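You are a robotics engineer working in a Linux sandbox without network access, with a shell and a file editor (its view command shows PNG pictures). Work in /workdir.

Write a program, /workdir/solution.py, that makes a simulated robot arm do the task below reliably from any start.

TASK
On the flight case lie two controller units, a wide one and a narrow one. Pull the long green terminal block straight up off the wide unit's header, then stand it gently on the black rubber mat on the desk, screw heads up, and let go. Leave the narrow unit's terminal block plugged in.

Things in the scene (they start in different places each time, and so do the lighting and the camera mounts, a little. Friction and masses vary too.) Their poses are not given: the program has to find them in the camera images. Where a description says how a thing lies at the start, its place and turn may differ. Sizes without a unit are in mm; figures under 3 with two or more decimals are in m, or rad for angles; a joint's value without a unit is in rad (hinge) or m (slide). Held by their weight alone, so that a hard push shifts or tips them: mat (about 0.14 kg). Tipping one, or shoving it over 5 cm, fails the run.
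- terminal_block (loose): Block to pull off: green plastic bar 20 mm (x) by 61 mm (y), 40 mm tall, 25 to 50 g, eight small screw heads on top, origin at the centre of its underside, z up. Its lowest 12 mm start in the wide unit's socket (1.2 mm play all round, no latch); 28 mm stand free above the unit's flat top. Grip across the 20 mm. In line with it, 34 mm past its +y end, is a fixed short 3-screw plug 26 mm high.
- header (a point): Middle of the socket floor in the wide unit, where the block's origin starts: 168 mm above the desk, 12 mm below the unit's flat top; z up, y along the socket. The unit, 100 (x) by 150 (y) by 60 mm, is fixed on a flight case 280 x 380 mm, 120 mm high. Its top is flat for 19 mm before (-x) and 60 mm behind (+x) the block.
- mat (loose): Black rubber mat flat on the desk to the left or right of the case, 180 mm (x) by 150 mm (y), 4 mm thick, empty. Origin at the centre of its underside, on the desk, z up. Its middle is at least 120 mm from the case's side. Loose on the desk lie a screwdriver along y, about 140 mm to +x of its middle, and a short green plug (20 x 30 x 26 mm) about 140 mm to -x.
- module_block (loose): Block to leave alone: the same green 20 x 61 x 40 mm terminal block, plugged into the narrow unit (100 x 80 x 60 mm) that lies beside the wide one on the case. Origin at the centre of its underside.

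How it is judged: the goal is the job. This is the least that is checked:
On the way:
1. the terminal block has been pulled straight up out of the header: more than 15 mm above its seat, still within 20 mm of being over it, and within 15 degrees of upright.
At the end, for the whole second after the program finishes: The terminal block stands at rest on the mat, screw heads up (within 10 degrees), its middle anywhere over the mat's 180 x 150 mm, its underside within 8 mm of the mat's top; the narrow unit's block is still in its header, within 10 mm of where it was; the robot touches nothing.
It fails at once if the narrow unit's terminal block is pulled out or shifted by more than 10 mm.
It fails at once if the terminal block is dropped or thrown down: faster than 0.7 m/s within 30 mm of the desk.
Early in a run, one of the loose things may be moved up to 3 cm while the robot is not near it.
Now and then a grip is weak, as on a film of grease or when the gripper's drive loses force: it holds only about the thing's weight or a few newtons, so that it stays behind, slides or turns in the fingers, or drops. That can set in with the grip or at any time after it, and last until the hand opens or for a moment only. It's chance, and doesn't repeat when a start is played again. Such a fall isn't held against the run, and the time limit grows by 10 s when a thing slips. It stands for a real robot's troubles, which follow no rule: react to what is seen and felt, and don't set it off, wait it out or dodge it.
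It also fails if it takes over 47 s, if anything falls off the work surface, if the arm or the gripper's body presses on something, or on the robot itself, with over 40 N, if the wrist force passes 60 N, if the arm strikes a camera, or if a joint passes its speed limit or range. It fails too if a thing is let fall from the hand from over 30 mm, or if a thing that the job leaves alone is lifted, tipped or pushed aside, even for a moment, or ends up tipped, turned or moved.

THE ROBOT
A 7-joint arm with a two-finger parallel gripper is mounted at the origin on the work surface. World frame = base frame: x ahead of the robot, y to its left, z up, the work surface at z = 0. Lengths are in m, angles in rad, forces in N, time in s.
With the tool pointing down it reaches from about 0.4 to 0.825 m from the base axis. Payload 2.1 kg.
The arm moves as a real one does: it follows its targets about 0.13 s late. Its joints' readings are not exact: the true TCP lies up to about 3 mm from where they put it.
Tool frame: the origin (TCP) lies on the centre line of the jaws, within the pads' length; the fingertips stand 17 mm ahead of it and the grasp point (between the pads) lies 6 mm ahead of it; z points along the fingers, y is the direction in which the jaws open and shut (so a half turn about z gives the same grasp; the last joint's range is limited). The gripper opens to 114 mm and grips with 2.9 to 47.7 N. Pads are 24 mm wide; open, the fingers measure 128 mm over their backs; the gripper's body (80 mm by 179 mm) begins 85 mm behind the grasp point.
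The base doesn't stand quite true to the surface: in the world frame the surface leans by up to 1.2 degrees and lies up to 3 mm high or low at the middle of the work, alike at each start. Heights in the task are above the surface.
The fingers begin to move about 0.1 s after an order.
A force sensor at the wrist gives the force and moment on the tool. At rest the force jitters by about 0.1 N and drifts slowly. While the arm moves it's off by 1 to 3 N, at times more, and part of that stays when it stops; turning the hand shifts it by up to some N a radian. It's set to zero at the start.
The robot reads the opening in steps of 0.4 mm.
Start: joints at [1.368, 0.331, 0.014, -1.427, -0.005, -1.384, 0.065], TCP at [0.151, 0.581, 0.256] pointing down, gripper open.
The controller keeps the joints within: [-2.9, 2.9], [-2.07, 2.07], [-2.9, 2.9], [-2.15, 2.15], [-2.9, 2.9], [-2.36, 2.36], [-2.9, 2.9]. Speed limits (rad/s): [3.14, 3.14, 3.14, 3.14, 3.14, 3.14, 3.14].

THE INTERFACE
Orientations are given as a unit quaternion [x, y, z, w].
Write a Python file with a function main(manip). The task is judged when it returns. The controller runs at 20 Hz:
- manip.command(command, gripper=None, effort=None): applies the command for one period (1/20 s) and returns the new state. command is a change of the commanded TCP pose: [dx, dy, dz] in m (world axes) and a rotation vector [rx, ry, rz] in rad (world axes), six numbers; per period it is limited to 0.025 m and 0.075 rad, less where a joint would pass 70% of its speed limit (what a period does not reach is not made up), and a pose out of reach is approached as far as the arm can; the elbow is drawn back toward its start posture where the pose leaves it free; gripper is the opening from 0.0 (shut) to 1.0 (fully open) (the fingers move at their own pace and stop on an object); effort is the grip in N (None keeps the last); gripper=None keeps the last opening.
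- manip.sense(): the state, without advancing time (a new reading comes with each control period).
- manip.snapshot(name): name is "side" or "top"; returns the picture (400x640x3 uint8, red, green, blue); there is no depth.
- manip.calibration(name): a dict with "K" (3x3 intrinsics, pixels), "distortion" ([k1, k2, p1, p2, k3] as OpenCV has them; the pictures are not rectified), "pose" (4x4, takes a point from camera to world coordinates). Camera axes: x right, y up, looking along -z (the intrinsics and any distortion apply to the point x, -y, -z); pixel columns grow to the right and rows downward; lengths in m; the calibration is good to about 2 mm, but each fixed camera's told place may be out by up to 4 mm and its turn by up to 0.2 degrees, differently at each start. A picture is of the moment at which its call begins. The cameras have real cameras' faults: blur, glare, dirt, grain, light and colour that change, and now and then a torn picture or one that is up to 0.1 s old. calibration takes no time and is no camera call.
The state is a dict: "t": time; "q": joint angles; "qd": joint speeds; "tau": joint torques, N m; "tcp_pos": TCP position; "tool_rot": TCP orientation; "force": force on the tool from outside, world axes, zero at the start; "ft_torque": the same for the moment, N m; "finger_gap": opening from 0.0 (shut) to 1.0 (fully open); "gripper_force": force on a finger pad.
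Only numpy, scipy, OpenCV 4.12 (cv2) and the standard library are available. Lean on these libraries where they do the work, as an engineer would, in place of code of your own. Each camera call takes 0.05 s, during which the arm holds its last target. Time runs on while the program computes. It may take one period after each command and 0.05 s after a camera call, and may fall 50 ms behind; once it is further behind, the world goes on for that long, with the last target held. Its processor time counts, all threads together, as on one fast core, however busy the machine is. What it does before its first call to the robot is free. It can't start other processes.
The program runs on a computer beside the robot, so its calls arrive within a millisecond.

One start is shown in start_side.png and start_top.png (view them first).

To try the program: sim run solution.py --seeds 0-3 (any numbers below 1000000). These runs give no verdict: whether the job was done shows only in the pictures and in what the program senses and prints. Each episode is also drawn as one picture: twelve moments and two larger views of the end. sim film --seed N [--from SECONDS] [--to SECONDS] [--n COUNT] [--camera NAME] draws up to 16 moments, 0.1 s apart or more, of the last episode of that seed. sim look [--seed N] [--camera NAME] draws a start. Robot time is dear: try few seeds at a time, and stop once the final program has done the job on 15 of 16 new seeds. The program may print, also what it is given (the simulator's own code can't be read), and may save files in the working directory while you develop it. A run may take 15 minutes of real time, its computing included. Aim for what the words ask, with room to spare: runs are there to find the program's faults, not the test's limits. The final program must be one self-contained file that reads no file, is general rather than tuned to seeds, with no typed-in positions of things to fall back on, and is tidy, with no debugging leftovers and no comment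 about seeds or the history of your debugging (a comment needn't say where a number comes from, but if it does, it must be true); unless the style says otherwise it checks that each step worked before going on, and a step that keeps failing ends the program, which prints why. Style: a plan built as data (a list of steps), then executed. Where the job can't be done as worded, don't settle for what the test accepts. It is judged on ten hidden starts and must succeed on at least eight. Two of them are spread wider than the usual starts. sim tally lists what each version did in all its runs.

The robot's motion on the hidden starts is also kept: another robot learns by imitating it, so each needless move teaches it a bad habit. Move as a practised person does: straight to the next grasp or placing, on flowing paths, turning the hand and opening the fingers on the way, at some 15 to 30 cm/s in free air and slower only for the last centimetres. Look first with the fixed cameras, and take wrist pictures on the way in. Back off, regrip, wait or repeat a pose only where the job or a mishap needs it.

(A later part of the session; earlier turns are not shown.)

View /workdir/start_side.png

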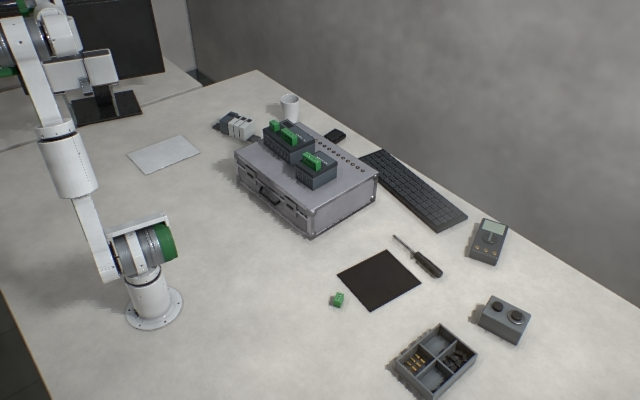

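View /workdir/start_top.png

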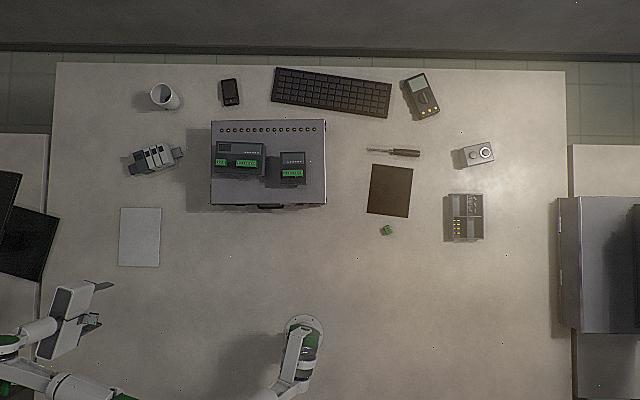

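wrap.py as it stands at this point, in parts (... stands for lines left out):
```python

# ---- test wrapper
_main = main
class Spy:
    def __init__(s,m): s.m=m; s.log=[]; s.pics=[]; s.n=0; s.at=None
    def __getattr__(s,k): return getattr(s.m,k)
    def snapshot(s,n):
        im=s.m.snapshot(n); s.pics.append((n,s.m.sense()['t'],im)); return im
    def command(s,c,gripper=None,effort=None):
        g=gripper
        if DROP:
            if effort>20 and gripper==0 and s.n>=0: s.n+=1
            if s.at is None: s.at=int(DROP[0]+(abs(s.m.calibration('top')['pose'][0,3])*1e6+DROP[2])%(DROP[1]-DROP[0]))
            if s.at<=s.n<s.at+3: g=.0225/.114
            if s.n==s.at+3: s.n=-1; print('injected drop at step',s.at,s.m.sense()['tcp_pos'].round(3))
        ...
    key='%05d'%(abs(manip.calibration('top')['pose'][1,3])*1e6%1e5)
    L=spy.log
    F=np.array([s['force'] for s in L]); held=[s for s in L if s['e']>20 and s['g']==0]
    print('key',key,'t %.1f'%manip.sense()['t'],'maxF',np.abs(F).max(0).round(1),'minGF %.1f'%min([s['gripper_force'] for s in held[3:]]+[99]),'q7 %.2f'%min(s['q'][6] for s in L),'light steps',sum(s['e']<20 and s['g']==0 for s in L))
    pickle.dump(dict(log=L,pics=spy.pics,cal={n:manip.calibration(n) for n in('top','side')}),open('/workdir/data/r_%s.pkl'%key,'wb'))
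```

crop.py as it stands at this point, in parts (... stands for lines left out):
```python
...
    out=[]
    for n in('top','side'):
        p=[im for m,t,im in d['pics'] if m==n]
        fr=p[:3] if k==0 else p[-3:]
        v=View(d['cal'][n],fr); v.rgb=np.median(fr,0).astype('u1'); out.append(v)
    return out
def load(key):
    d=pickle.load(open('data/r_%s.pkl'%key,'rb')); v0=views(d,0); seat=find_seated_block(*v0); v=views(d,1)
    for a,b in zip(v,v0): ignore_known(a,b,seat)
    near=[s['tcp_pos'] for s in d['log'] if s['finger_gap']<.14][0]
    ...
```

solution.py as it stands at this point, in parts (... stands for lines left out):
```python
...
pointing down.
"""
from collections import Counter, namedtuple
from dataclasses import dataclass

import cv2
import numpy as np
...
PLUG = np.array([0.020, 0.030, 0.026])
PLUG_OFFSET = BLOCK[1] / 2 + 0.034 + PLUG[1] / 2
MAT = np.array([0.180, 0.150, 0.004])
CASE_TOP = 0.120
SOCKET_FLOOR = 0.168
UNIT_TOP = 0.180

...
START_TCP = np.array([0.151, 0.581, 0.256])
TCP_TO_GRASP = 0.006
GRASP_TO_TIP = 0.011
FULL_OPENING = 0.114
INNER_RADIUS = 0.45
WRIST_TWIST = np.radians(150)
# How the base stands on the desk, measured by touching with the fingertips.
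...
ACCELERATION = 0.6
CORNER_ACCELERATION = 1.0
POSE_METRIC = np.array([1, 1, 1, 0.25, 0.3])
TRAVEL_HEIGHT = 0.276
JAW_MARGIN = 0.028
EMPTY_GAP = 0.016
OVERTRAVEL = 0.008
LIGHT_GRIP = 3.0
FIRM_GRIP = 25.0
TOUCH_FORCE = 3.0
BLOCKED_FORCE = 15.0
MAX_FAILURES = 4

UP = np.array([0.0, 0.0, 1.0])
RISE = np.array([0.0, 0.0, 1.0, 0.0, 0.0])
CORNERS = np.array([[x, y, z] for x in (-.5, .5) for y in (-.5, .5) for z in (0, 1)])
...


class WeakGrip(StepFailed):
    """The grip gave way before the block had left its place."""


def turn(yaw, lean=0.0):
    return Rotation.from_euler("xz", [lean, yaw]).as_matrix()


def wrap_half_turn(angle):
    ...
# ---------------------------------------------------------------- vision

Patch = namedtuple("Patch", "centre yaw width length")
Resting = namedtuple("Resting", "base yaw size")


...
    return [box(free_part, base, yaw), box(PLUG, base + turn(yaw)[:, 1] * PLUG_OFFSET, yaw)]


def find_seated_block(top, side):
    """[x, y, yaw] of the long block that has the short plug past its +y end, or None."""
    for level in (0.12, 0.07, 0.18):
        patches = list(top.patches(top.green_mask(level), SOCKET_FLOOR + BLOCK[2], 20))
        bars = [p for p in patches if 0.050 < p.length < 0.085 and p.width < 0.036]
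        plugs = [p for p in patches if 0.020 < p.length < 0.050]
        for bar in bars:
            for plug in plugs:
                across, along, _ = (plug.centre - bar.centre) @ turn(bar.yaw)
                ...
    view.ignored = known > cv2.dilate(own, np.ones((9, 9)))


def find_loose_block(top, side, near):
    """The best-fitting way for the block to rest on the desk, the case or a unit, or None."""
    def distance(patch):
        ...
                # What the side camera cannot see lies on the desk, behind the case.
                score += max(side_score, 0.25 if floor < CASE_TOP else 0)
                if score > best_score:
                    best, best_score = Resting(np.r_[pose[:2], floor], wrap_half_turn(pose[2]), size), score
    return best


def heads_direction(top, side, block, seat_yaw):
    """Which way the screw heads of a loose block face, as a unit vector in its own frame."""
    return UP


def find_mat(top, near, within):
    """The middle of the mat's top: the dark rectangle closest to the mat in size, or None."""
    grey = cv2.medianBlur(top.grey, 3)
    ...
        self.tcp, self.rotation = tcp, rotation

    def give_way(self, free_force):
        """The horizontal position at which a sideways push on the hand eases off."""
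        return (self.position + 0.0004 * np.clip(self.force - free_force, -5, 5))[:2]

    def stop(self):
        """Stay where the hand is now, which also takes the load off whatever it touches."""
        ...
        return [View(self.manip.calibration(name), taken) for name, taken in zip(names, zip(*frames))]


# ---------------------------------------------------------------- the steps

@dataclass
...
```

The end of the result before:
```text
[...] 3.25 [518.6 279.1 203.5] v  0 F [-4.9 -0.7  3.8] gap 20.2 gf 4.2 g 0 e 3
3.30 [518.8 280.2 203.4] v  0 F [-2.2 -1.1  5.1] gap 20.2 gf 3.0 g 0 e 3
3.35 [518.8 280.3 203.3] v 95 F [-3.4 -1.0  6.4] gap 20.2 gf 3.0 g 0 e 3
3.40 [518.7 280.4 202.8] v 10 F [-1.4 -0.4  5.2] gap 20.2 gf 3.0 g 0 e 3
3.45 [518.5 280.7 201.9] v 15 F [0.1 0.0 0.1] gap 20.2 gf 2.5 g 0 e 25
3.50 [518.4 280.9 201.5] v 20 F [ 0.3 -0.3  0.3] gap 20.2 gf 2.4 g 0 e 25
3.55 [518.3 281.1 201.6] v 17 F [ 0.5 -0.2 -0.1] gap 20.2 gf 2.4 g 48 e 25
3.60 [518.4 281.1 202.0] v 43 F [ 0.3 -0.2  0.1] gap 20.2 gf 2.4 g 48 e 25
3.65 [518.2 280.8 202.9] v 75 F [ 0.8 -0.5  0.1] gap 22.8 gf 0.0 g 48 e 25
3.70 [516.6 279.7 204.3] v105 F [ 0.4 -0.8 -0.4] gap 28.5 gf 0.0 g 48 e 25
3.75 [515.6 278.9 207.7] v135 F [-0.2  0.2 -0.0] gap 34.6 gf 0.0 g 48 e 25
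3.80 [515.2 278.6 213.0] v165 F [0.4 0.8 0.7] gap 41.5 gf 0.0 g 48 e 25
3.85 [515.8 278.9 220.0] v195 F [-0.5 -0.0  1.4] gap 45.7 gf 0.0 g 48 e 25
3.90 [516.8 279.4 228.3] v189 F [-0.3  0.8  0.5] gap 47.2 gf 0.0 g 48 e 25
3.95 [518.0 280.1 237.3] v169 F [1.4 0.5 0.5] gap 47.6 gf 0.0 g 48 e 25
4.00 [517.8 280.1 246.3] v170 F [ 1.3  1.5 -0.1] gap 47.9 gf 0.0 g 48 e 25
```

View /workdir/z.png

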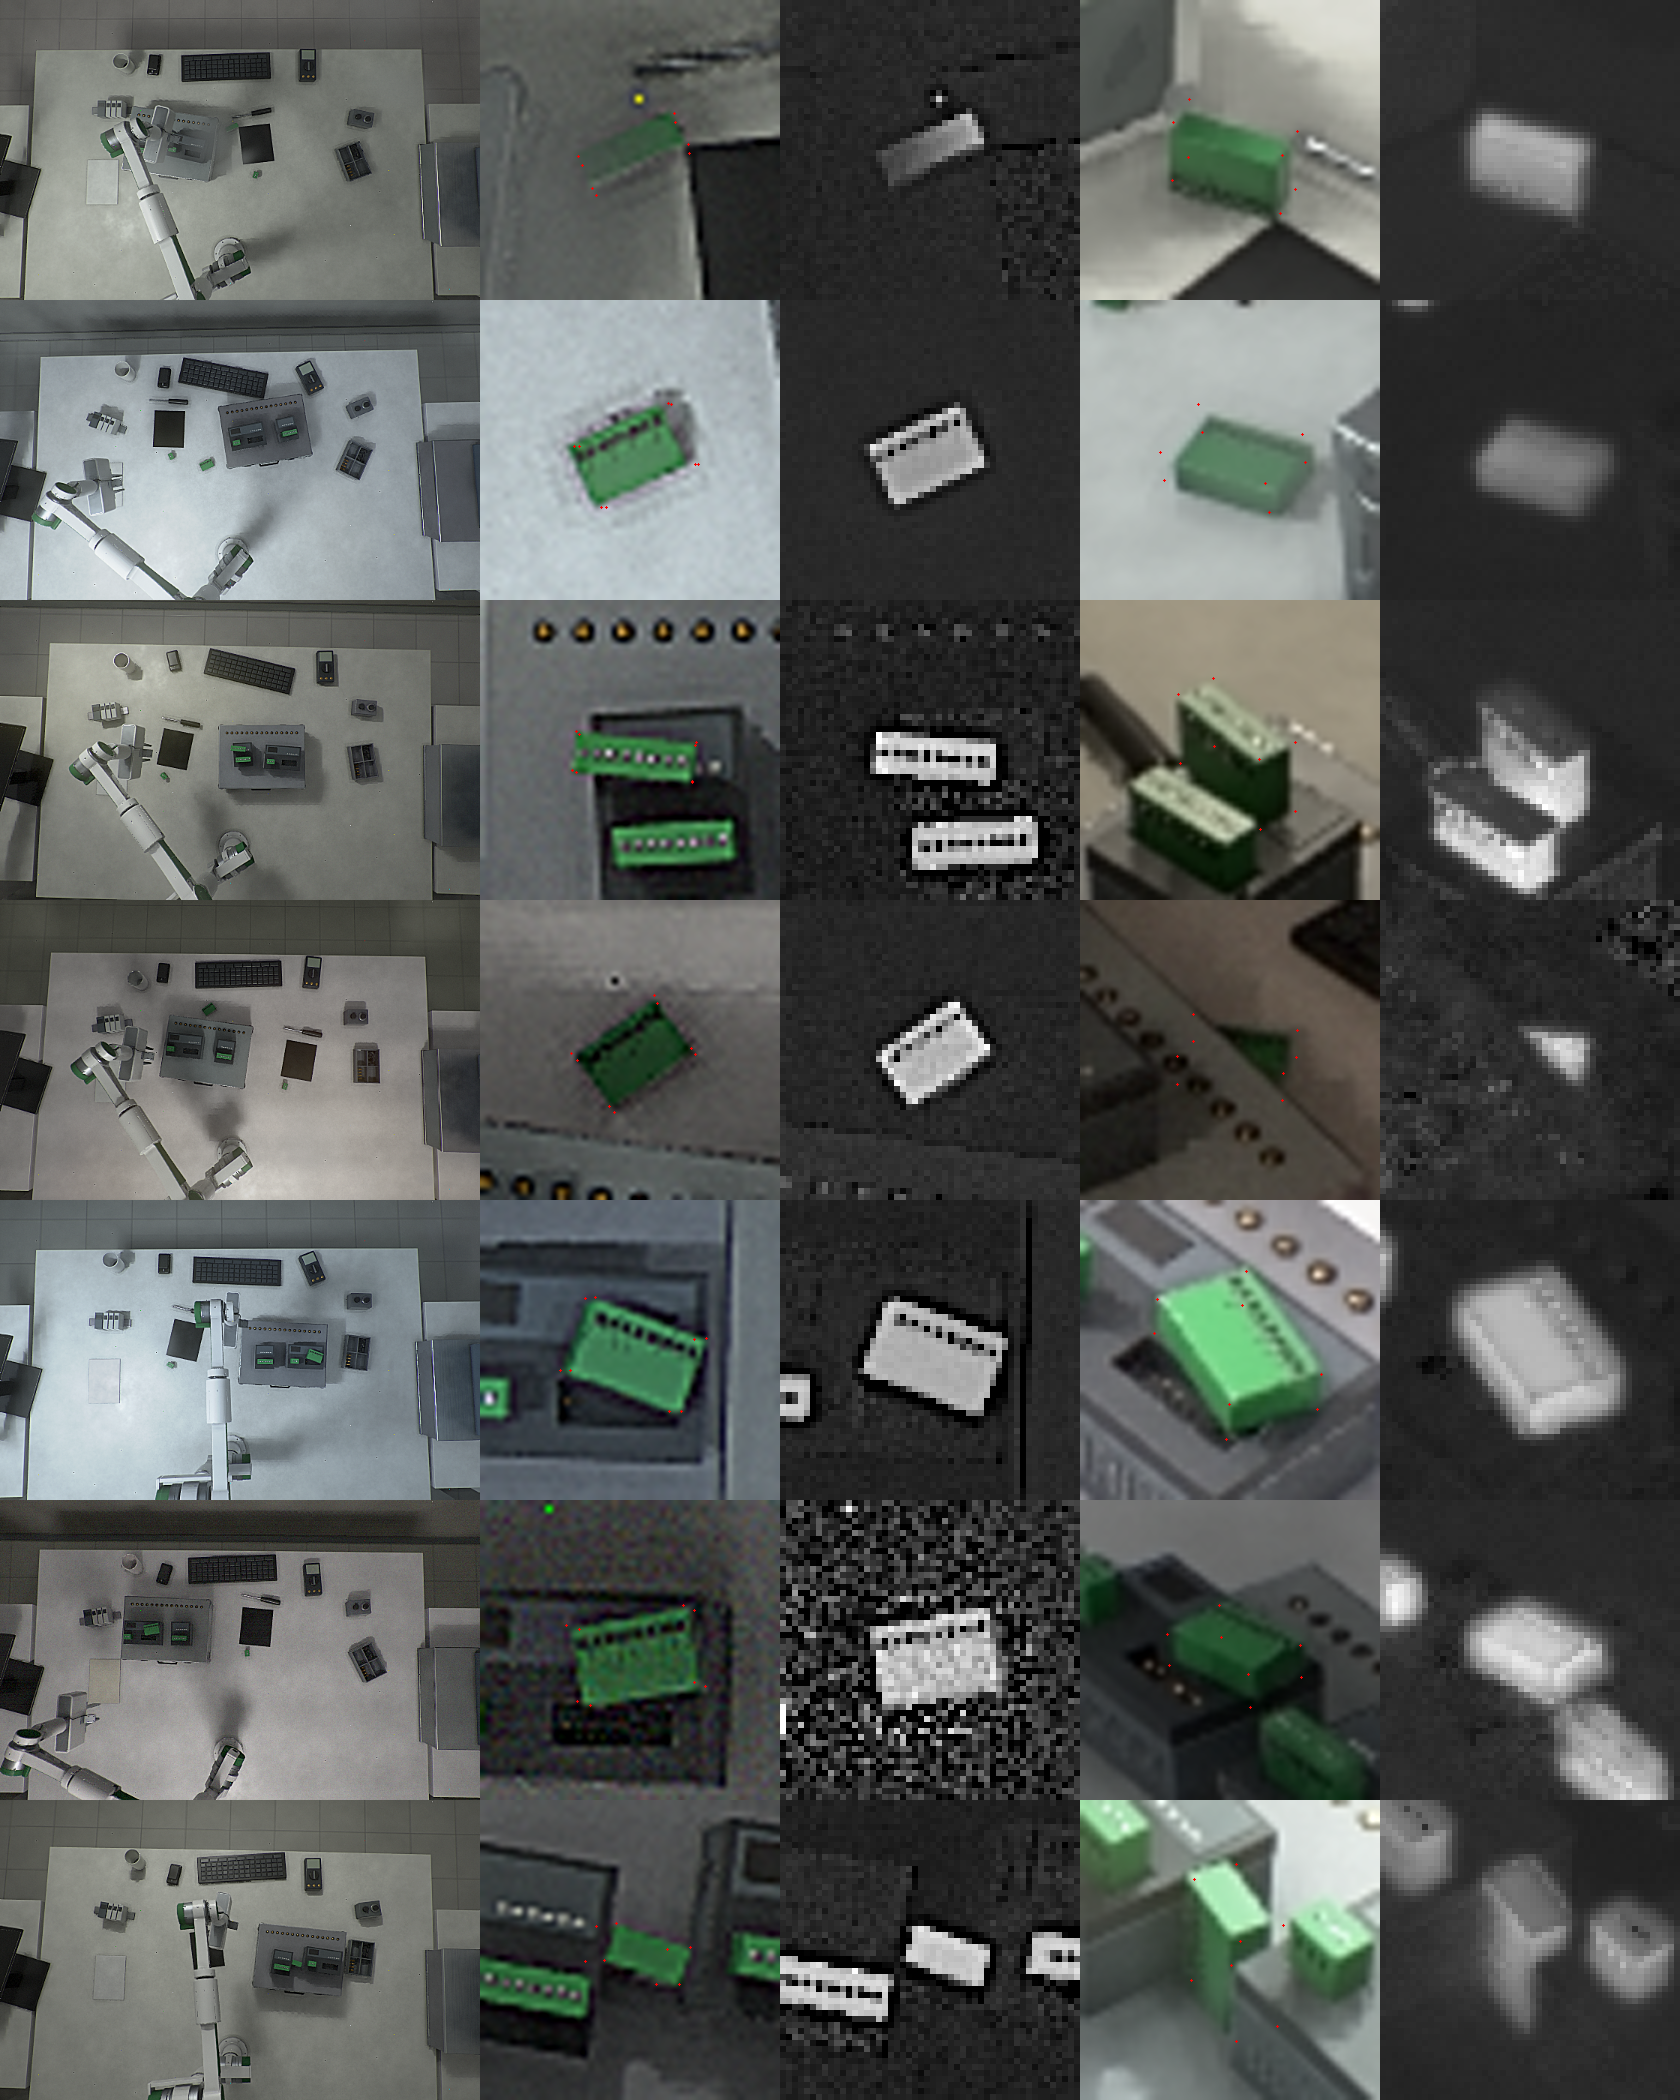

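```bash
cd /workdir; python3 - <<'E'
s=open('solution.py').read()
i=s.index('# ---------------------------------------------------------------- the steps')
h=s[:i]
def rep(a,b):
    global h
    assert a in h,a
    h=h.replace(a,b,1)
rep('''def heads_direction(top, side, block, seat_yaw):
    """Which way the screw heads of a loose block face, as a unit vector in its own frame."""
    return UP
''','''def row_on_top(top, base, yaw, size):
    """Where across the block's upper face a row of screws or wire holes runs, or None."""
    (x, y, yaw), _ = top.fit(lambda x, y, yaw: [box(size, [x, y, base[2]], yaw)], np.r_[base[:2], yaw])
    across, along = np.meshgrid(np.arange(-0.024, 0.0245, 0.001), np.linspace(-0.024, 0.024, 25))
    points = np.stack([across, along, np.full_like(across, size[2])], axis=-1) @ turn(yaw).T + [x, y, base[2]]
    pixels = top.project(points).reshape(*across.shape, 2).astype(np.float32)
    profile = cv2.remap(top.green, pixels, None, cv2.INTER_LINEAR).mean(0)
    dip = np.minimum(profile[:-10], profile[10:]) - profile[5:-5]
    return across[0, 5 + dip.argmax()] if dip.max() > 0.12 * profile.max() else None


def heads_direction(top, base, yaw, size):
    """Which way a loose block's screw heads face; where that cannot be seen, the likelier way."""
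    across, along, _ = turn(yaw).T
    if size is ON_END:
        return along
    row = row_on_top(top, base, yaw, size)
    if size is STANDING:
        return -UP if row is None else UP
    # The wire holes lie near the screws, on the side that faced the robot.
    return -across if row is None else across * np.sign(row)
''')
rep('''                    best, best_score = Resting(np.r_[pose[:2], floor], wrap_half_turn(pose[2]), size), score
    return best
''','''                    best, best_score = (np.r_[pose[:2], floor], wrap_half_turn(pose[2]), size), score
    return best and Resting(*best, heads_direction(top, *best))
''')
# keep helper order: heads before find_loose
a=h.index('def find_loose_block'); b=h.index('def row_on_top'); c=h.index('def find_mat')
h=h[:a]+h[b:c]+h[a:b]+h[c:]
rep('"base yaw size")','"base yaw size heads")')
rep('''def find_seated_block(top, side):
    """[x, y, yaw] of the long block that has the short plug past its +y end, or None."""
    for level in (0.12, 0.07, 0.18):
        patches = list(top.patches(top.green_mask(level), SOCKET_FLOOR + BLOCK[2], 20))
        bars = [p for p in patches if 0.050 < p.length < 0.085 and p.width < 0.036]
        plugs = [p for p in patches if 0.020 < p.length < 0.050]
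''','''def bars_and_plugs(top, level=0.12):
    """The green patches at the units' height that have the size of a block, and of a short plug."""
    patches = list(top.patches(top.green_mask(level), SOCKET_FLOOR + BLOCK[2], 20))
    return ([p for p in patches if 0.050 < p.length < 0.085 and p.width < 0.036],
            [p for p in patches if 0.020 < p.length < 0.050])


def find_seated_block(top, side):
    """[x, y, yaw] of the long block that has the short plug past its +y end, or None."""
    for level in (0.12, 0.07, 0.18):
        bars, plugs = bars_and_plugs(top, level)
''')
rep('''def find_mat(''','''def find_obstacles(top, seat):
    """(size, base, yaw) of the units, what is plugged into them, and roughly of the case."""
    base, yaw = np.r_[seat[:2], CASE_TOP], seat[2]
    wide = base + turn(yaw) @ WIDE_UNIT_OFFSET
    obstacles = [(WIDE_UNIT, wide, yaw), (PLUG, base + turn(yaw) @ [0, PLUG_OFFSET, WIDE_UNIT[2]], yaw)]
    for bar in bars_and_plugs(top)[0]:
        if 0.05 < np.linalg.norm(bar.centre[:2] - seat[:2]) < 0.3:
            narrow = np.r_[bar.centre[:2], CASE_TOP] + turn(bar.yaw)[:, 0] * WIDE_UNIT_OFFSET[0]
            obstacles += [(BLOCK, bar.centre - UP * BLOCK[2], bar.yaw), (NARROW_UNIT, narrow, bar.yaw),
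                          (CASE, 0.6 * wide + 0.4 * narrow - UP * CASE_TOP, (yaw + bar.yaw) / 2)]
    return obstacles


def find_mat(''')
rep('''CASE_TOP = 0.120
''','''CASE = np.array([0.280, 0.380, 0.120])
WIDE_UNIT = np.array([0.100, 0.150, 0.060])
NARROW_UNIT = np.array([0.100, 0.080, 0.060])
WIDE_UNIT_OFFSET = np.array([0.0205, 0.032, 0.0])
CASE_TOP = CASE[2]
''')
rep("FULL_OPENING = 0.114\n","PAD_WIDTH = 0.024\nFULL_OPENING = 0.114\n")
rep("TRAVEL_HEIGHT = 0.276\n","TRAVEL_HEIGHT = 0.276\nMAT_WORK_HEIGHT = 0.12\nLEAN_TO_CASE = np.radians(30)\n")
rep('''        """The horizontal position at which a sideways push on the hand eases off."""
        return (self.position + 0.0004 * np.clip(self.force - free_force, -5, 5))[:2]
''','''        """The position at which a push on the hand eases off."""
        return self.position + 0.0004 * np.clip(self.force - free_force, -5, 5)
''')
rep('''    """The grip gave way before the block had left its place."""
''','''    """The grip gave way before the block had left its place."""


class LeftBehind(StepFailed):
    """The fingers slid off the block while still over the header."""
''')
rep("from dataclasses import dataclass\n","")
tail='''# ---------------------------------------------------------------- grasps

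# One pick and place. `place` and `result` are relative to the middle of the mat's top.
Transfer = namedtuple("Transfer", "grasp width place result height")


def lowest_grasp(lean):
    """The height of the grasp point at which the fingertips just clear what the block rests on."""
    return GRASP_TO_TIP * np.cos(lean) + PAD_WIDTH / 2 * abs(np.sin(lean)) + 0.003


def make_transfer(block, pick, put, spot, height):
    """Take the block with the hand at `pick` (yaw, lean) and set it on `spot` with the hand at `put`."""
    rotation = turn(*put) @ turn(*pick).T
    width, depth, tall = np.abs(turn(pick[0] - block.yaw).T.round()) @ block.size
    if pick[1] == put[1]:
        offset = UP * (max(lowest_grasp(pick[1]), tall - 0.012) - tall / 2)
        size = np.array([width, depth, tall])
    else:
        offset = (UP * max(lowest_grasp(pick[1]) - tall / 2, 0)
                  + rotation.T @ UP * max(lowest_grasp(put[1]) - depth / 2, 0))
        size = np.array([width, tall, depth])
    grasp = np.r_[block.base + UP * tall / 2 + offset, pick]
    place = np.r_[spot + UP * size[2] / 2 + rotation @ offset, put]
    return Transfer(grasp, width, place, Resting(spot, put[0], size, rotation @ block.heads), height)


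def clearance(transfer, obstacles):
    """The least distance from the open hand at the grasp to any of the obstacles, up to 20 mm."""
    back = (transfer.width + JAW_MARGIN) / 2 + 0.007
    fingers = [[x, y, z] for x in (-back, back) for y in (-PAD_WIDTH / 2, PAD_WIDTH / 2)
               for z in (-GRASP_TO_TIP, 0.04)]
    body = [[x, y, z] for x in np.linspace(-0.09, 0.09, 5) for y in (-0.04, 0.04) for z in (0.085, 0.12, 0.16)]
    points = transfer.grasp[:3] + np.array(fingers + body) @ turn(*transfer.grasp[3:]).T
    return min([0.02] + [(np.abs((points - base - UP * size[2] / 2) @ turn(yaw)) - size / 2).max(1).min()
                         for size, base, yaw in obstacles])


def is_upright(block):
    return block.heads[2] > 0.9


def rolling_axis(block):
    """The heading of the axis about which a toppled block is rolled back onto its underside."""
    on_end = np.isclose(block.size[2], BLOCK[1])
    axis = np.argmin(block.size[:2]) if on_end else np.argmax(block.size[:2])
    return block.yaw + axis * np.pi / 2


def fetch(block, mat, spot, case_yaw, hand_yaw, obstacles):
    """The transfer to the mat with most room for the hand; a toppled block is lined up for rolling."""
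    obstacles = [(size, base, yaw) for size, base, yaw in obstacles if base[2] + size[2] > block.base[2] + 0.015]
    height = MAT_WORK_HEIGHT if np.linalg.norm(block.base - mat) < 0.07 else TRAVEL_HEIGHT
    options = []
    for quarter in (0, np.pi / 2):
        yaw = nearest_yaw(block.yaw + quarter, block.base, hand_yaw)
        if is_upright(block):
            put_yaw = np.clip(yaw, *yaw_range(mat))
        else:
            put_yaw = nearest_yaw(yaw + case_yaw - rolling_axis(block), mat, yaw)
        options += [make_transfer(block, (yaw, lean), (put_yaw, lean), spot, height) for lean in (0, -0.35, 0.35)]
    return max(options, key=lambda t: clearance(t, obstacles) - 0.05 * t.width - 0.02 * abs(t.grasp[4]))


def roll(block, spot, to_case, hand_yaw):
    """A quarter turn about the jaw axis towards upright, leaning mostly away from the case."""
    yaw = nearest_yaw(rolling_axis(block), block.base, hand_yaw)
    across = turn(yaw)[:, 1]
    side = np.sign(to_case @ across)
    leans = [-side * LEAN_TO_CASE, side * (np.pi / 2 - LEAN_TO_CASE)]
    if side * block.heads @ across < -0.5:
        leans.reverse()
    return make_transfer(block, (yaw, leans[0]), (yaw, leans[1]), spot, MAT_WORK_HEIGHT)


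# ---------------------------------------------------------------- actions

class Job:
    """What is known of the scene, and the actions that plans are made of."""

    def __init__(self, robot):
        self.robot = robot
        self.first_views = self.seat = self.mat = self.block = self.obstacles = None
        self.free_force = np.zeros(3)
        self.done = False

    def seated(self):
        return Resting(np.r_[self.seat[:2], SOCKET_FLOOR], self.seat[2], STANDING, UP)

    def survey(self):
        top, side = self.robot.look("top", "side")
        seat = find_seated_block(top, side)
        if seat is None:
            raise StepFailed("no long green block in line with a short plug is in sight")
        mat = find_mat(top, seat, within=(0.3, 0.85))
        if mat is None:
            raise StepFailed("the mat is not in sight")
        self.first_views, self.seat, self.mat = (top, side), seat, mat
        self.block, self.obstacles = self.seated(), find_obstacles(top, seat)

    def update_mat(self, top):
        mat = find_mat(top, self.mat, within=0.06)
        if mat is not None:
            self.mat = mat

    def reach(self, transfer):
        robot = self.robot
        robot.opening = transfer.width + JAW_MARGIN
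        path = route(robot.pose, transfer.grasp, transfer.height)
        robot.follow(trajectory(*path, slow_end=[(0.015, 0.06)]))
        if np.linalg.norm(robot.position - transfer.grasp[:3]) > 0.012:
            robot.stop()
            raise StepFailed("the hand did not arrive at the block")

    def grip(self):
        """Close lightly, give way until the jaws are centred on the block, then squeeze."""
        robot = self.robot
        opened = robot.gap
        robot.opening, robot.effort = 0.0, LIGHT_GRIP
        robot.step()
        self.update_mat(*robot.look("top"))
        self.free_force = robot.force
        for _ in range(20):
            gap = robot.gap
            robot.step()
            if gap - robot.gap < 0.0025 and robot.gap < opened - 0.004:
                break
        if robot.gap < EMPTY_GAP:
            raise StepFailed("the fingers closed on nothing")
        for _ in range(6):
            if np.linalg.norm((robot.force - self.free_force)[:2]) < 2.0:
                break
            robot.step(np.r_[robot.give_way(self.free_force), robot.pose[3:]])
        robot.effort = FIRM_GRIP
        robot.stop()

    def carry(self, transfer):
        """Pull straight up, cross to the mat and lower the block until the mat bears it."""
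        robot = self.robot
        start, rest = robot.pose, transfer.place + np.r_[self.mat, 0, 0]
        path = route(start, rest - RISE * OVERTRAVEL, transfer.height)
        slow_end = [(OVERTRAVEL + 0.025, 0.05), (OVERTRAVEL + 0.004, 0.02)]
        forces, shift, pulling = [], np.zeros(5), True
        for pose in trajectory(*path, slow_start=[(0.015, 0.06)], slow_end=slow_end):
            pulling = pulling and robot.position[2] - start[2] < UNIT_TOP - SOCKET_FLOOR - 0.002
            if pulling:
                shift[:2] = np.clip(robot.give_way(self.free_force) - pose[:3], -0.004, 0.004)[:2]
            robot.step(pose + shift)
            self.check_hold(pulling)
            forces.append(robot.force)
            load = robot.force - np.median(forces, axis=0)
            if np.linalg.norm(load) > 2 * BLOCKED_FORCE:
                robot.stop()
                raise StepFailed("the block caught on something")
            left = robot.position - rest[:3]
            if not pulling and np.linalg.norm(left[:2]) < 0.015 and left[2] < 0.035 and load[2] > TOUCH_FORCE:
                if left[2] < 0.003 or load[2] > BLOCKED_FORCE:
                    break
                # The block has slid or turned in the fingers: a light grip lets the mat right it.
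                robot.effort = LIGHT_GRIP
        robot.stop()
        self.block = transfer.result._replace(base=transfer.result.base + self.mat + shift[:3])

    def check_hold(self, pulling):
        robot = self.robot
        if robot.gap < EMPTY_GAP:
            over_header = np.linalg.norm(robot.position[:2] - self.seat[:2]) < 0.012
            self.block = self.block._replace(base=robot.position)
            raise (LeftBehind if over_header else StepFailed)("the block slipped out of the fingers")
        if pulling and robot.state["gripper_force"] < FIRM_GRIP / 4:
            raise WeakGrip("the grip gave way")

    def put_back(self, transfer):
        """Go back down to the height of the grasp."""
        robot = self.robot
        goal = np.r_[robot.pose[:2], transfer.grasp[2], robot.pose[3:]]
        robot.follow(trajectory([robot.pose, goal], [], slow_end=[(0.03, 0.06)]))

    def let_go(self):
        robot = self.robot
        held = robot.gap
        robot.opening = min(held + JAW_MARGIN, FULL_OPENING)
        for _ in range(20):
            robot.step()
            if robot.gap > held + 0.010:
                return
        raise StepFailed("the fingers did not open")

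    def withdraw(self, distance):
        robot = self.robot
        robot.opening = max(robot.opening, BLOCK[0] + JAW_MARGIN)
        robot.follow(trajectory([robot.pose, robot.pose + RISE * distance], []))

    def check_standing(self):
        """From the side, the block must look more like standing where it was put than toppled."""
        side, = self.robot.look("side")
        base, yaw, size, _ = self.block
        scores = [side.fit(lambda x, y, yaw: [box(shape, [x, y, MAT[2]], yaw)], np.r_[base[:2], yaw])[1]
                  for shape in (size, size[[2, 1, 0]], size[[0, 2, 1]])]
        if scores[0] < max(0.5, *scores[1:]):
            raise StepFailed("the block is not seen standing on the mat")
        self.done = True

    def check_seated(self):
        """From the side, the block must look as it did at the start."""
        side, = self.robot.look("side")
        (now, score), (before, first_score) = (
            view.fit(seated_bodies, self.seat) for view in (side, self.first_views[1]))
        if score < max(0.5, first_score - 0.1) or np.linalg.norm(now[:2] - before[:2]) > 0.004:
            raise StepFailed("the block is not seen in the header")
        self.block = self.seated()

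    def stand_aside(self, swing):
        """Swing the arm away from the block so that the cameras see it."""
        robot = self.robot
        robot.opening = max(robot.opening, BLOCK[0] + JAW_MARGIN)
        bearing = np.arctan2(self.block.base[1], self.block.base[0]) + swing
        goal = np.r_[0.55 * np.cos(bearing), 0.55 * np.sin(bearing), TRAVEL_HEIGHT, 0, 0]
        goal[3] = np.clip(robot.pose[3], *yaw_range(goal))
        robot.follow(trajectory(*route(robot.pose, goal, TRAVEL_HEIGHT)))

    def find_again(self):
        top, side = self.robot.look("top", "side")
        self.update_mat(top)
        seat = find_seated_block(top, side)
        if seat is not None and np.linalg.norm(seat[:2] - self.seat[:2]) < 0.004:
            self.block = self.seated()
            return
        for view, first_view in zip((top, side), self.first_views):
            ignore_known(view, first_view, self.seat)
        block = find_loose_block(top, side, self.block.base)
        if block is None:
            raise StepFailed("the block is not in sight")
        self.block = block
        self.done = is_upright(block) and np.linalg.norm(block.base - self.mat) < 0.055


# ---------------------------------------------------------------- plans

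Step = namedtuple("Step", "name action arguments", defaults=[()])


def transfer_steps(job, transfer):
    return [Step("reach for the block", job.reach, (transfer,)),
            Step("grip the block", job.grip),
            Step("carry the block and set it down", job.carry, (transfer,)),
            Step("let go", job.let_go)]


def look_steps(job, swing=0.6):
    return [Step("clear the cameras' view", job.stand_aside, (swing,)),
            Step("find the block", job.find_again)]


def make_plan(job):
    """The steps that take the block from how it now rests to standing on the mat."""
    if job.block is None:
        return [Step("find the block and the mat", job.survey)]
    block, hand_yaw, case_yaw = job.block, job.robot.pose[3], job.seat[2]
    if is_upright(block):
        transfer = fetch(block, job.mat, np.zeros(3), case_yaw, hand_yaw, job.obstacles)
        return transfer_steps(job, transfer) + [Step("withdraw", job.withdraw, (0.08,)),
                                                Step("check the block", job.check_standing)]
    to_case = np.array([0, np.sign(job.seat[1] - job.mat[1]), 0])
    spot, plan = -0.025 * to_case, []
    while not is_upright(block):
        lined_up = abs(wrap_half_turn(rolling_axis(block) - case_yaw)) < 0.25
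        if lined_up and np.linalg.norm(block.base - job.mat - spot) < 0.025:
            transfer = roll(block, spot, to_case, hand_yaw)
        else:
            transfer = fetch(block, job.mat, spot, case_yaw, hand_yaw, job.obstacles)
        plan += transfer_steps(job, transfer)
        block, hand_yaw = transfer.result._replace(base=job.mat + spot), transfer.place[3]
    return plan + look_steps(job)


def repair_plan(job, plan, index, failure, count):
    """The steps to take after step `index` of the plan has failed for the `count`th time."""
    step = plan[index]
    if job.block is None:
        return []
    if isinstance(failure, LeftBehind):
        return [Step("withdraw", job.withdraw, (0.03,)), Step("check the header", job.check_seated)]
    if isinstance(failure, WeakGrip):
        return [Step("put the block back", job.put_back, step.arguments),
                Step("let go", job.let_go),
                Step("grip the block", job.grip)] + plan[index:]
    if step.action == job.carry and job.robot.gap > EMPTY_GAP:
        return [Step("withdraw", job.withdraw, (0.03,))] + plan[index:]
    return look_steps(job, -0.6 if step.action == job.find_again and count % 2 else 0.6)


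def main(manip):
    job = Job(Robot(manip))
    failures = Counter()
    plan = []
    for _ in range(MAX_PLANS):
        plan = plan or make_plan(job)
        for index, step in enumerate(plan):
            try:
                step.action(*step.arguments)
            except StepFailed as failure:
                failures[step.name] += 1
                print(f"Step '{step.name}' failed: {failure}.")
                if failures[step.name] == MAX_FAILURES:
                    print("Giving up: this step keeps failing.")
                    return
                plan = repair_plan(job, plan, index, failure, failures[step.name])
                break
        else:
            plan = []
        if job.done:
            print("The terminal block stands on the mat.")
            return
    print("Giving up: the block does not come to stand on the mat.")
'''
rep("MAX_FAILURES = 4\n","MAX_FAILURES = 4\nMAX_PLANS = 14\n")
open('solution.py','w').write(h+tail)
w=open('wrap.py').read()
w=w.replace("_main = main\n",'''_main = main
np.set_printoptions(precision=3,suppress=True,linewidth=200)
_mp=make_plan
def make_plan(job):
    p=_mp(job)
    if job.block is not None and (job.block.base[2]!=SOCKET_FLOOR):
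        print('  t %.1f'%job.robot.state['t'],'block',*job.block,'mat',job.mat)
        for s in p:
            if s.action==job.reach: t=s.arguments[0]; print('     ',t.grasp,t.width,t.place)
    return p
''').replace("'q7 %.2f'%min(s['q'][6] for s in L)","'|q|max',np.abs([s['q'] for s in L]).max(0).round(2)")
open('wrap.py','w').write(w)
E
cat > mk.sh <<'E'
(cat solution.py; echo "DROP=$1"; cat wrap.py) > test.py
E
cat > t2.py <<'E'
import crop,glob,pickle
from solution import *
for key in '65668 56110 55173 68971 43516 70025 64290'.split():
    d,v,seat,near=crop.load(key); print(find_loose_block(*v,near))
E
python3 t2.py; sh mk.sh "(10,50,0)"; sim run test.py --seeds 0-3 | grep -v -e printed
```

```text
Resting(base=array([ 0.58507262, -0.01381478,  0.004     ]), yaw=np.float64(0.42505517385576663), size=array([0.02 , 0.061, 0.04 ]), heads=array([0., 0., 1.]))
Resting(base=array([0.41246176, 0.11867656, 0.004     ]), yaw=np.float64(0.40996046940757536), size=array([0.04 , 0.061, 0.02 ]), heads=array([0.91713658, 0.39857307, 0.        ]))
Resting(base=array([ 0.46055908, -0.01763775,  0.18      ]), yaw=np.float64(-0.06563211860923257), size=array([0.02 , 0.061, 0.04 ]), heads=array([0., 0., 1.]))
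Resting(base=array([0.68357214, 0.12480884, 0.004     ]), yaw=np.float64(0.6367024495273927), size=array([0.04 , 0.061, 0.02 ]), heads=array([0.80406068, 0.59454725, 0.        ]))
Resting(base=array([ 0.43411265, -0.35281688,  0.18      ]), yaw=np.float64(-0.36858192578889026), size=array([0.04 , 0.061, 0.02 ]), heads=array([ 0.93283921, -0.36029296, -0.        ]))
Resting(base=array([0.56075978, 0.31581773, 0.18      ]), yaw=np.float64(0.17616790453926523), size=array([0.04 , 0.061, 0.02 ]), heads=array([0.98452253, 0.17525809, 0.        ]))
Resting(base=array([ 0.42045013, -0.26316353,  0.12      ]), yaw=np.float64(-0.2867869286666891), size=array([0.02 , 0.04 , 0.061]), heads=array([0.28287185, 0.95915771, 0.        ]))
seed 0: ran (16.67 s, 0.22 s of it while the program computed)
  peaks (forces smoothed over 0.04 s; joint_speed as a share of its limit): {'wrist_N': 5.32, 'joint_speed': 0.4}
    injected drop at step 32 [ 0.498 -0.078  0.259]
    Step 'carry the block and set it down' failed: the block slipped out of the fingers.
      t 7.7 block [ 0.595 -0.015  0.004] 0.34544948684979304 [0.02  0.061 0.04 ] [0. 0. 1.] mat [ 0.519 -0.133  0.004]
          [ 0.595 -0.015  0.032  0.345  0.35 ] 0.02 [ 0.    -0.     0.028  0.345  0.35 ]
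    The terminal block stands on the mat.
    key 65668 t 15.4 maxF [3.2 2.5 6.7] minGF 0.0 |q|max [1.37 0.6  0.36 1.8  0.32 1.61 2.41] light steps 13
seed 1: ran (29.92 s, 0.77 s of it while the program computed)
  peaks (forces smoothed over 0.04 s; joint_speed as a share of its limit): {'wrist_N': 5.09, 'joint_speed': 0.68}
    injected drop at step 30 [0.552 0.102 0.284]
    Step 'carry the block and set it down' failed: the block slipped out of the fingers.
      t 8.5 block [0.417 0.071 0.004] 0.7763513234799158 [0.04  0.061 0.02 ] [-0.713 -0.701 -0.   ] mat [0.591 0.307 0.004]
          [ 0.417  0.071  0.021  0.776 -0.35 ] 0.04 [ 0.     0.025  0.017 -1.4   -0.35 ]
          [ 0.591  0.332  0.023 -2.971  1.047] 0.061 [ 0.002  0.016  0.02  -2.971 -0.524]
    Step 'reach for the block' failed: the hand did not arrive at the block.
      t 14.4 block [0.417 0.071 0.004] 0.777093127261228 [0.04  0.061 0.02 ] [-0.713 -0.701 -0.   ] mat [0.591 0.307 0.004]
          [ 0.417  0.071  0.021  0.777 -0.35 ] 0.04 [-0.     0.025  0.017 -1.4   -0.35 ]
          [ 0.591  0.332  0.023 -2.971  1.047] 0.061 [ 0.002  0.016  0.02  -2.971 -0.524]
    Step 'reach for the block' failed: the hand did not arrive at the block.
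      t 20.0 block [0.417 0.071 0.004] 0.7797315307910688 [0.04  0.061 0.02 ] [-0.711 -0.703 -0.   ] mat [0.591 0.307 0.004]
          [ 0.417  0.071  0.021  0.78  -0.35 ] 0.04 [ 0.     0.025  0.017 -1.4   -0.35 ]
          [ 0.591  0.332  0.023 -2.971  1.047] 0.061 [ 0.002  0.016  0.02  -2.971 -0.524]
    Step 'reach for the block' failed: the hand did not arrive at the block.
      t 25.7 block [0.417 0.071 0.004] 0.777354191481475 [0.04  0.061 0.02 ] [-0.713 -0.701 -0.   ] mat [0.591 0.307 0.004]
          [ 0.417  0.071  0.021  0.777 -0.35 ] 0.04 [ 0.     0.025  0.017 -1.4   -0.35 ]
          [ 0.591  0.332  0.023 -2.971  1.047] 0.061 [ 0.002  0.016  0.02  -2.971 -0.524]
    Step 'reach for the block' failed: the hand did not arrive at the block.
    Giving up: this step keeps failing.
    key 56110 t 28.6 maxF [7.2 3.7 4.5] minGF 0.0 |q|max [1.85 0.6  1.56 2.14 0.41 1.45 2.19] light steps 11
seed 2: ran (16.17 s, 0.17 s of it while the program computed)
  peaks (forces smoothed over 0.04 s; joint_speed as a share of its limit): {'wrist_N': 9.4, 'joint_speed': 0.2}
    injected drop at step 25 [0.529 0.132 0.285]
    Step 'carry the block and set it down' failed: the block slipped out of the fingers.
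      t 7.0 block [0.542 0.111 0.18 ] -0.12217921121404096 [0.02  0.061 0.04 ] [0. 0. 1.] mat [ 0.556 -0.179  0.004]
          [ 0.542  0.111  0.208 -1.693  0.   ] 0.061 [ 0.     0.     0.028 -1.693  0.   ]
    The terminal block stands on the mat.
    key 38236 t 14.9 maxF [ 4.9  7.5 10.1] minGF 0.0 |q|max [1.37 0.51 0.23 1.73 0.11 1.4  1.3 ] light steps 12
seed 3: ran (27.09 s, 0.34 s of it while the program computed)
  peaks (forces smoothed over 0.04 s; joint_speed as a share of its limit): {'wrist_N': 6.39, 'joint_speed': 0.46}
    injected drop at step 30 [ 0.463 -0.03   0.281]
    Step 'carry the block and set it down' failed: the block slipped out of the fingers.
      t 8.4 block [ 0.446 -0.019  0.18 ] 0.09560581521952871 [0.04  0.061 0.02 ] [-0.995 -0.095 -0.   ] mat [0.457 0.293 0.004]
          [ 0.446 -0.019  0.194 -1.475  0.   ] 0.061 [ 0.     0.025  0.014 -0.054  0.   ]
          [ 0.457  0.318  0.023 -0.054  0.524] 0.061 [ 0.     0.034  0.02  -0.054 -1.047]
    The terminal block stands on the mat.
    key 55173 t 25.8 maxF [ 3.6  3.6 10.8] minGF 0.0 |q|max [1.37 1.03 0.6  2.02 0.77 2.05 2.06] light steps 15
seed 0 drawn, picture: /workdir/pics/film_47_0.png
seed 1 drawn, picture: /workdir/pics/film_47_1.png
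seed 2 drawn, picture: /workdir/pics/film_47_2.png
seed 3 drawn, picture: /workdir/pics/film_47_3.png
4 run
```

View /workdir/pics/film_47_3.png

```bash
cd /workdir; mkdir -p data/drop2; cp data/r_{65668,56110,38236,55173}.pkl data/drop2; cat > kin2.py <<'E'
import pickle,glob,numpy as np
from scipy.spatial.transform import Rotation as R
L=sum([pickle.load(open(f,'rb'))['log'][::3] for f in glob.glob('data/drop2/*')],[])
Q=np.array([s['q'] for s in L]);P=np.array([s['tcp_pos'] for s in L]);Z=R.from_quat([s['tool_rot'] for s in L])
s=[1,1,1,-1,1,-1,1];M=R.identity(len(Q));cols=[np.tile([0,0,1.],(len(Q),1))]
for i in range(6):
    M=M*R.from_euler('zy'[i%2],s[i]*Q[:,i])
    cols.append(M.apply([0,1.,0]) if i%2==0 else M.apply([0,0,1.]))
    if i in(1,3): cols.append(M.apply([1.,0,0]))
A=np.stack(cols,-1).reshape(-1,len(cols));x=np.linalg.lstsq(A,P.ravel(),rcond=None)[0];print(x.round(4),np.std(A@x-P.ravel()))
print(((M*R.from_euler('z',Q[:,6])).inv()*Z).as_rotvec()[::200].round(3))
E
python3 kin2.py
python3 - <<'E'
import sys; sys.path.insert(0,'/workdir')
import os; os.chdir('/workdir')
import crop
from solution import *
import solution
np.set_printoptions(precision=2,suppress=True,linewidth=200)
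import pickle
for key in '65668 56110 55173 68971 43516 70025 64290'.split():
    d,v,seat,near=crop.load('../data/drop1/r_'.join(['','']) and key) if 0 else (None,)*4
E
sed -i "s#open('data/r_%s.pkl'%key,'rb')#open(key if '/' in key else 'data/r_%s.pkl'%key,'rb')#; s#fr=p\[:3\] if k==0 else p\[-3:\]#fr=p[:3] if k==0 else [im for m,t,im in d['pics'] if m==n and t>=[t for m,t,im in d['pics'] if m=='side'][3]-.07][:3]#" crop.py; python3 crop.py data/drop2/*
```

View /workdir/z.png

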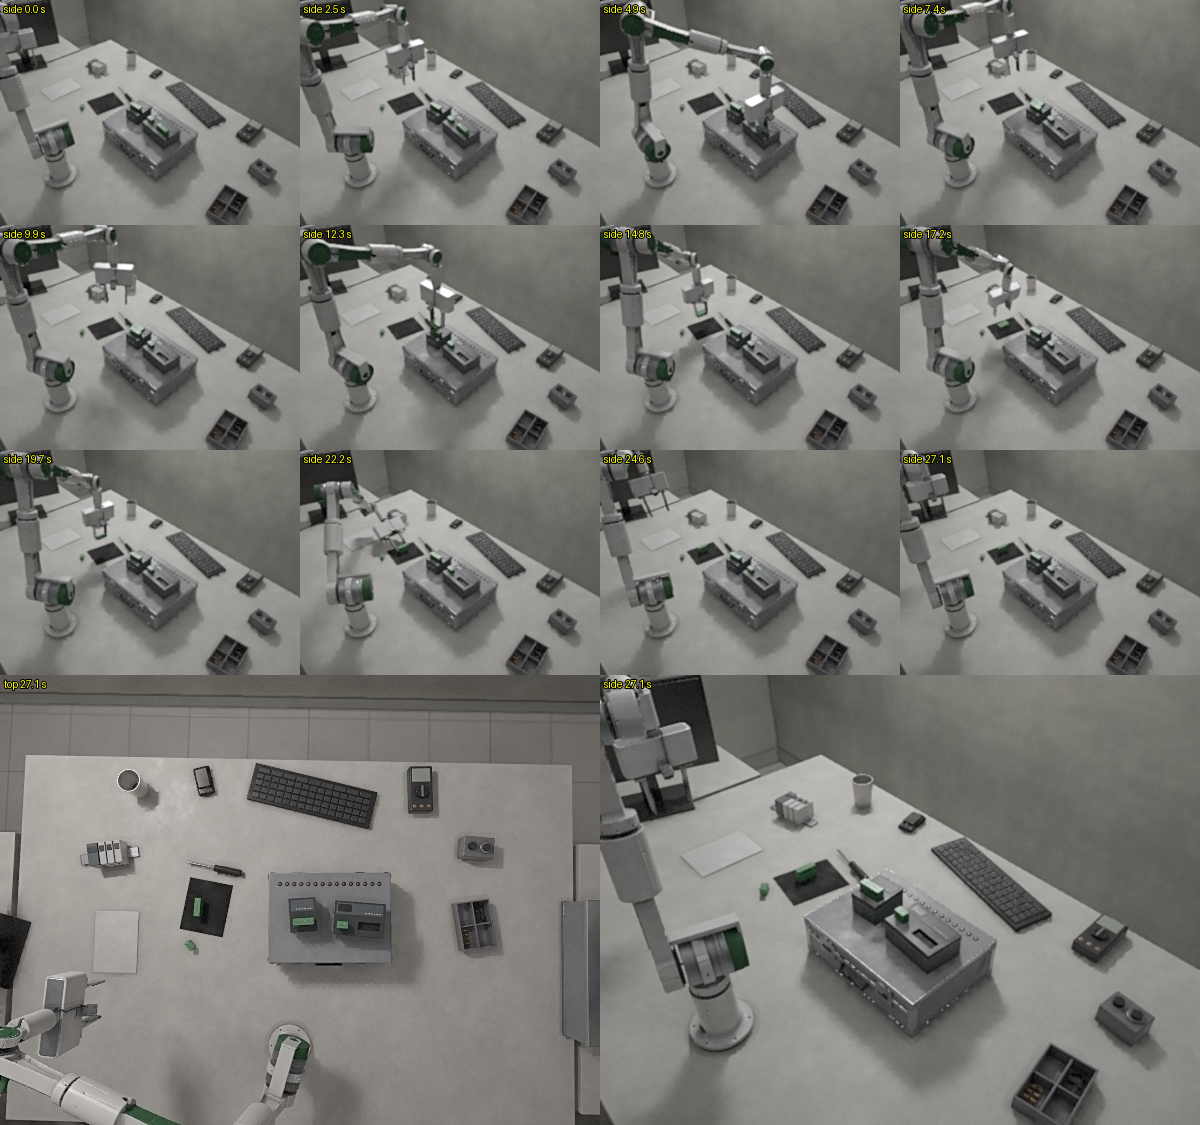

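```text
[ 0.2136  0.0664  0.475  -0.     -0.0673  0.4515 -0.     -0.0361  0.3232] 4.541419087041882e-16
[[ 0.     0.     3.142]
 [-0.     0.     3.142]
 [-0.    -0.    -3.142]]
```

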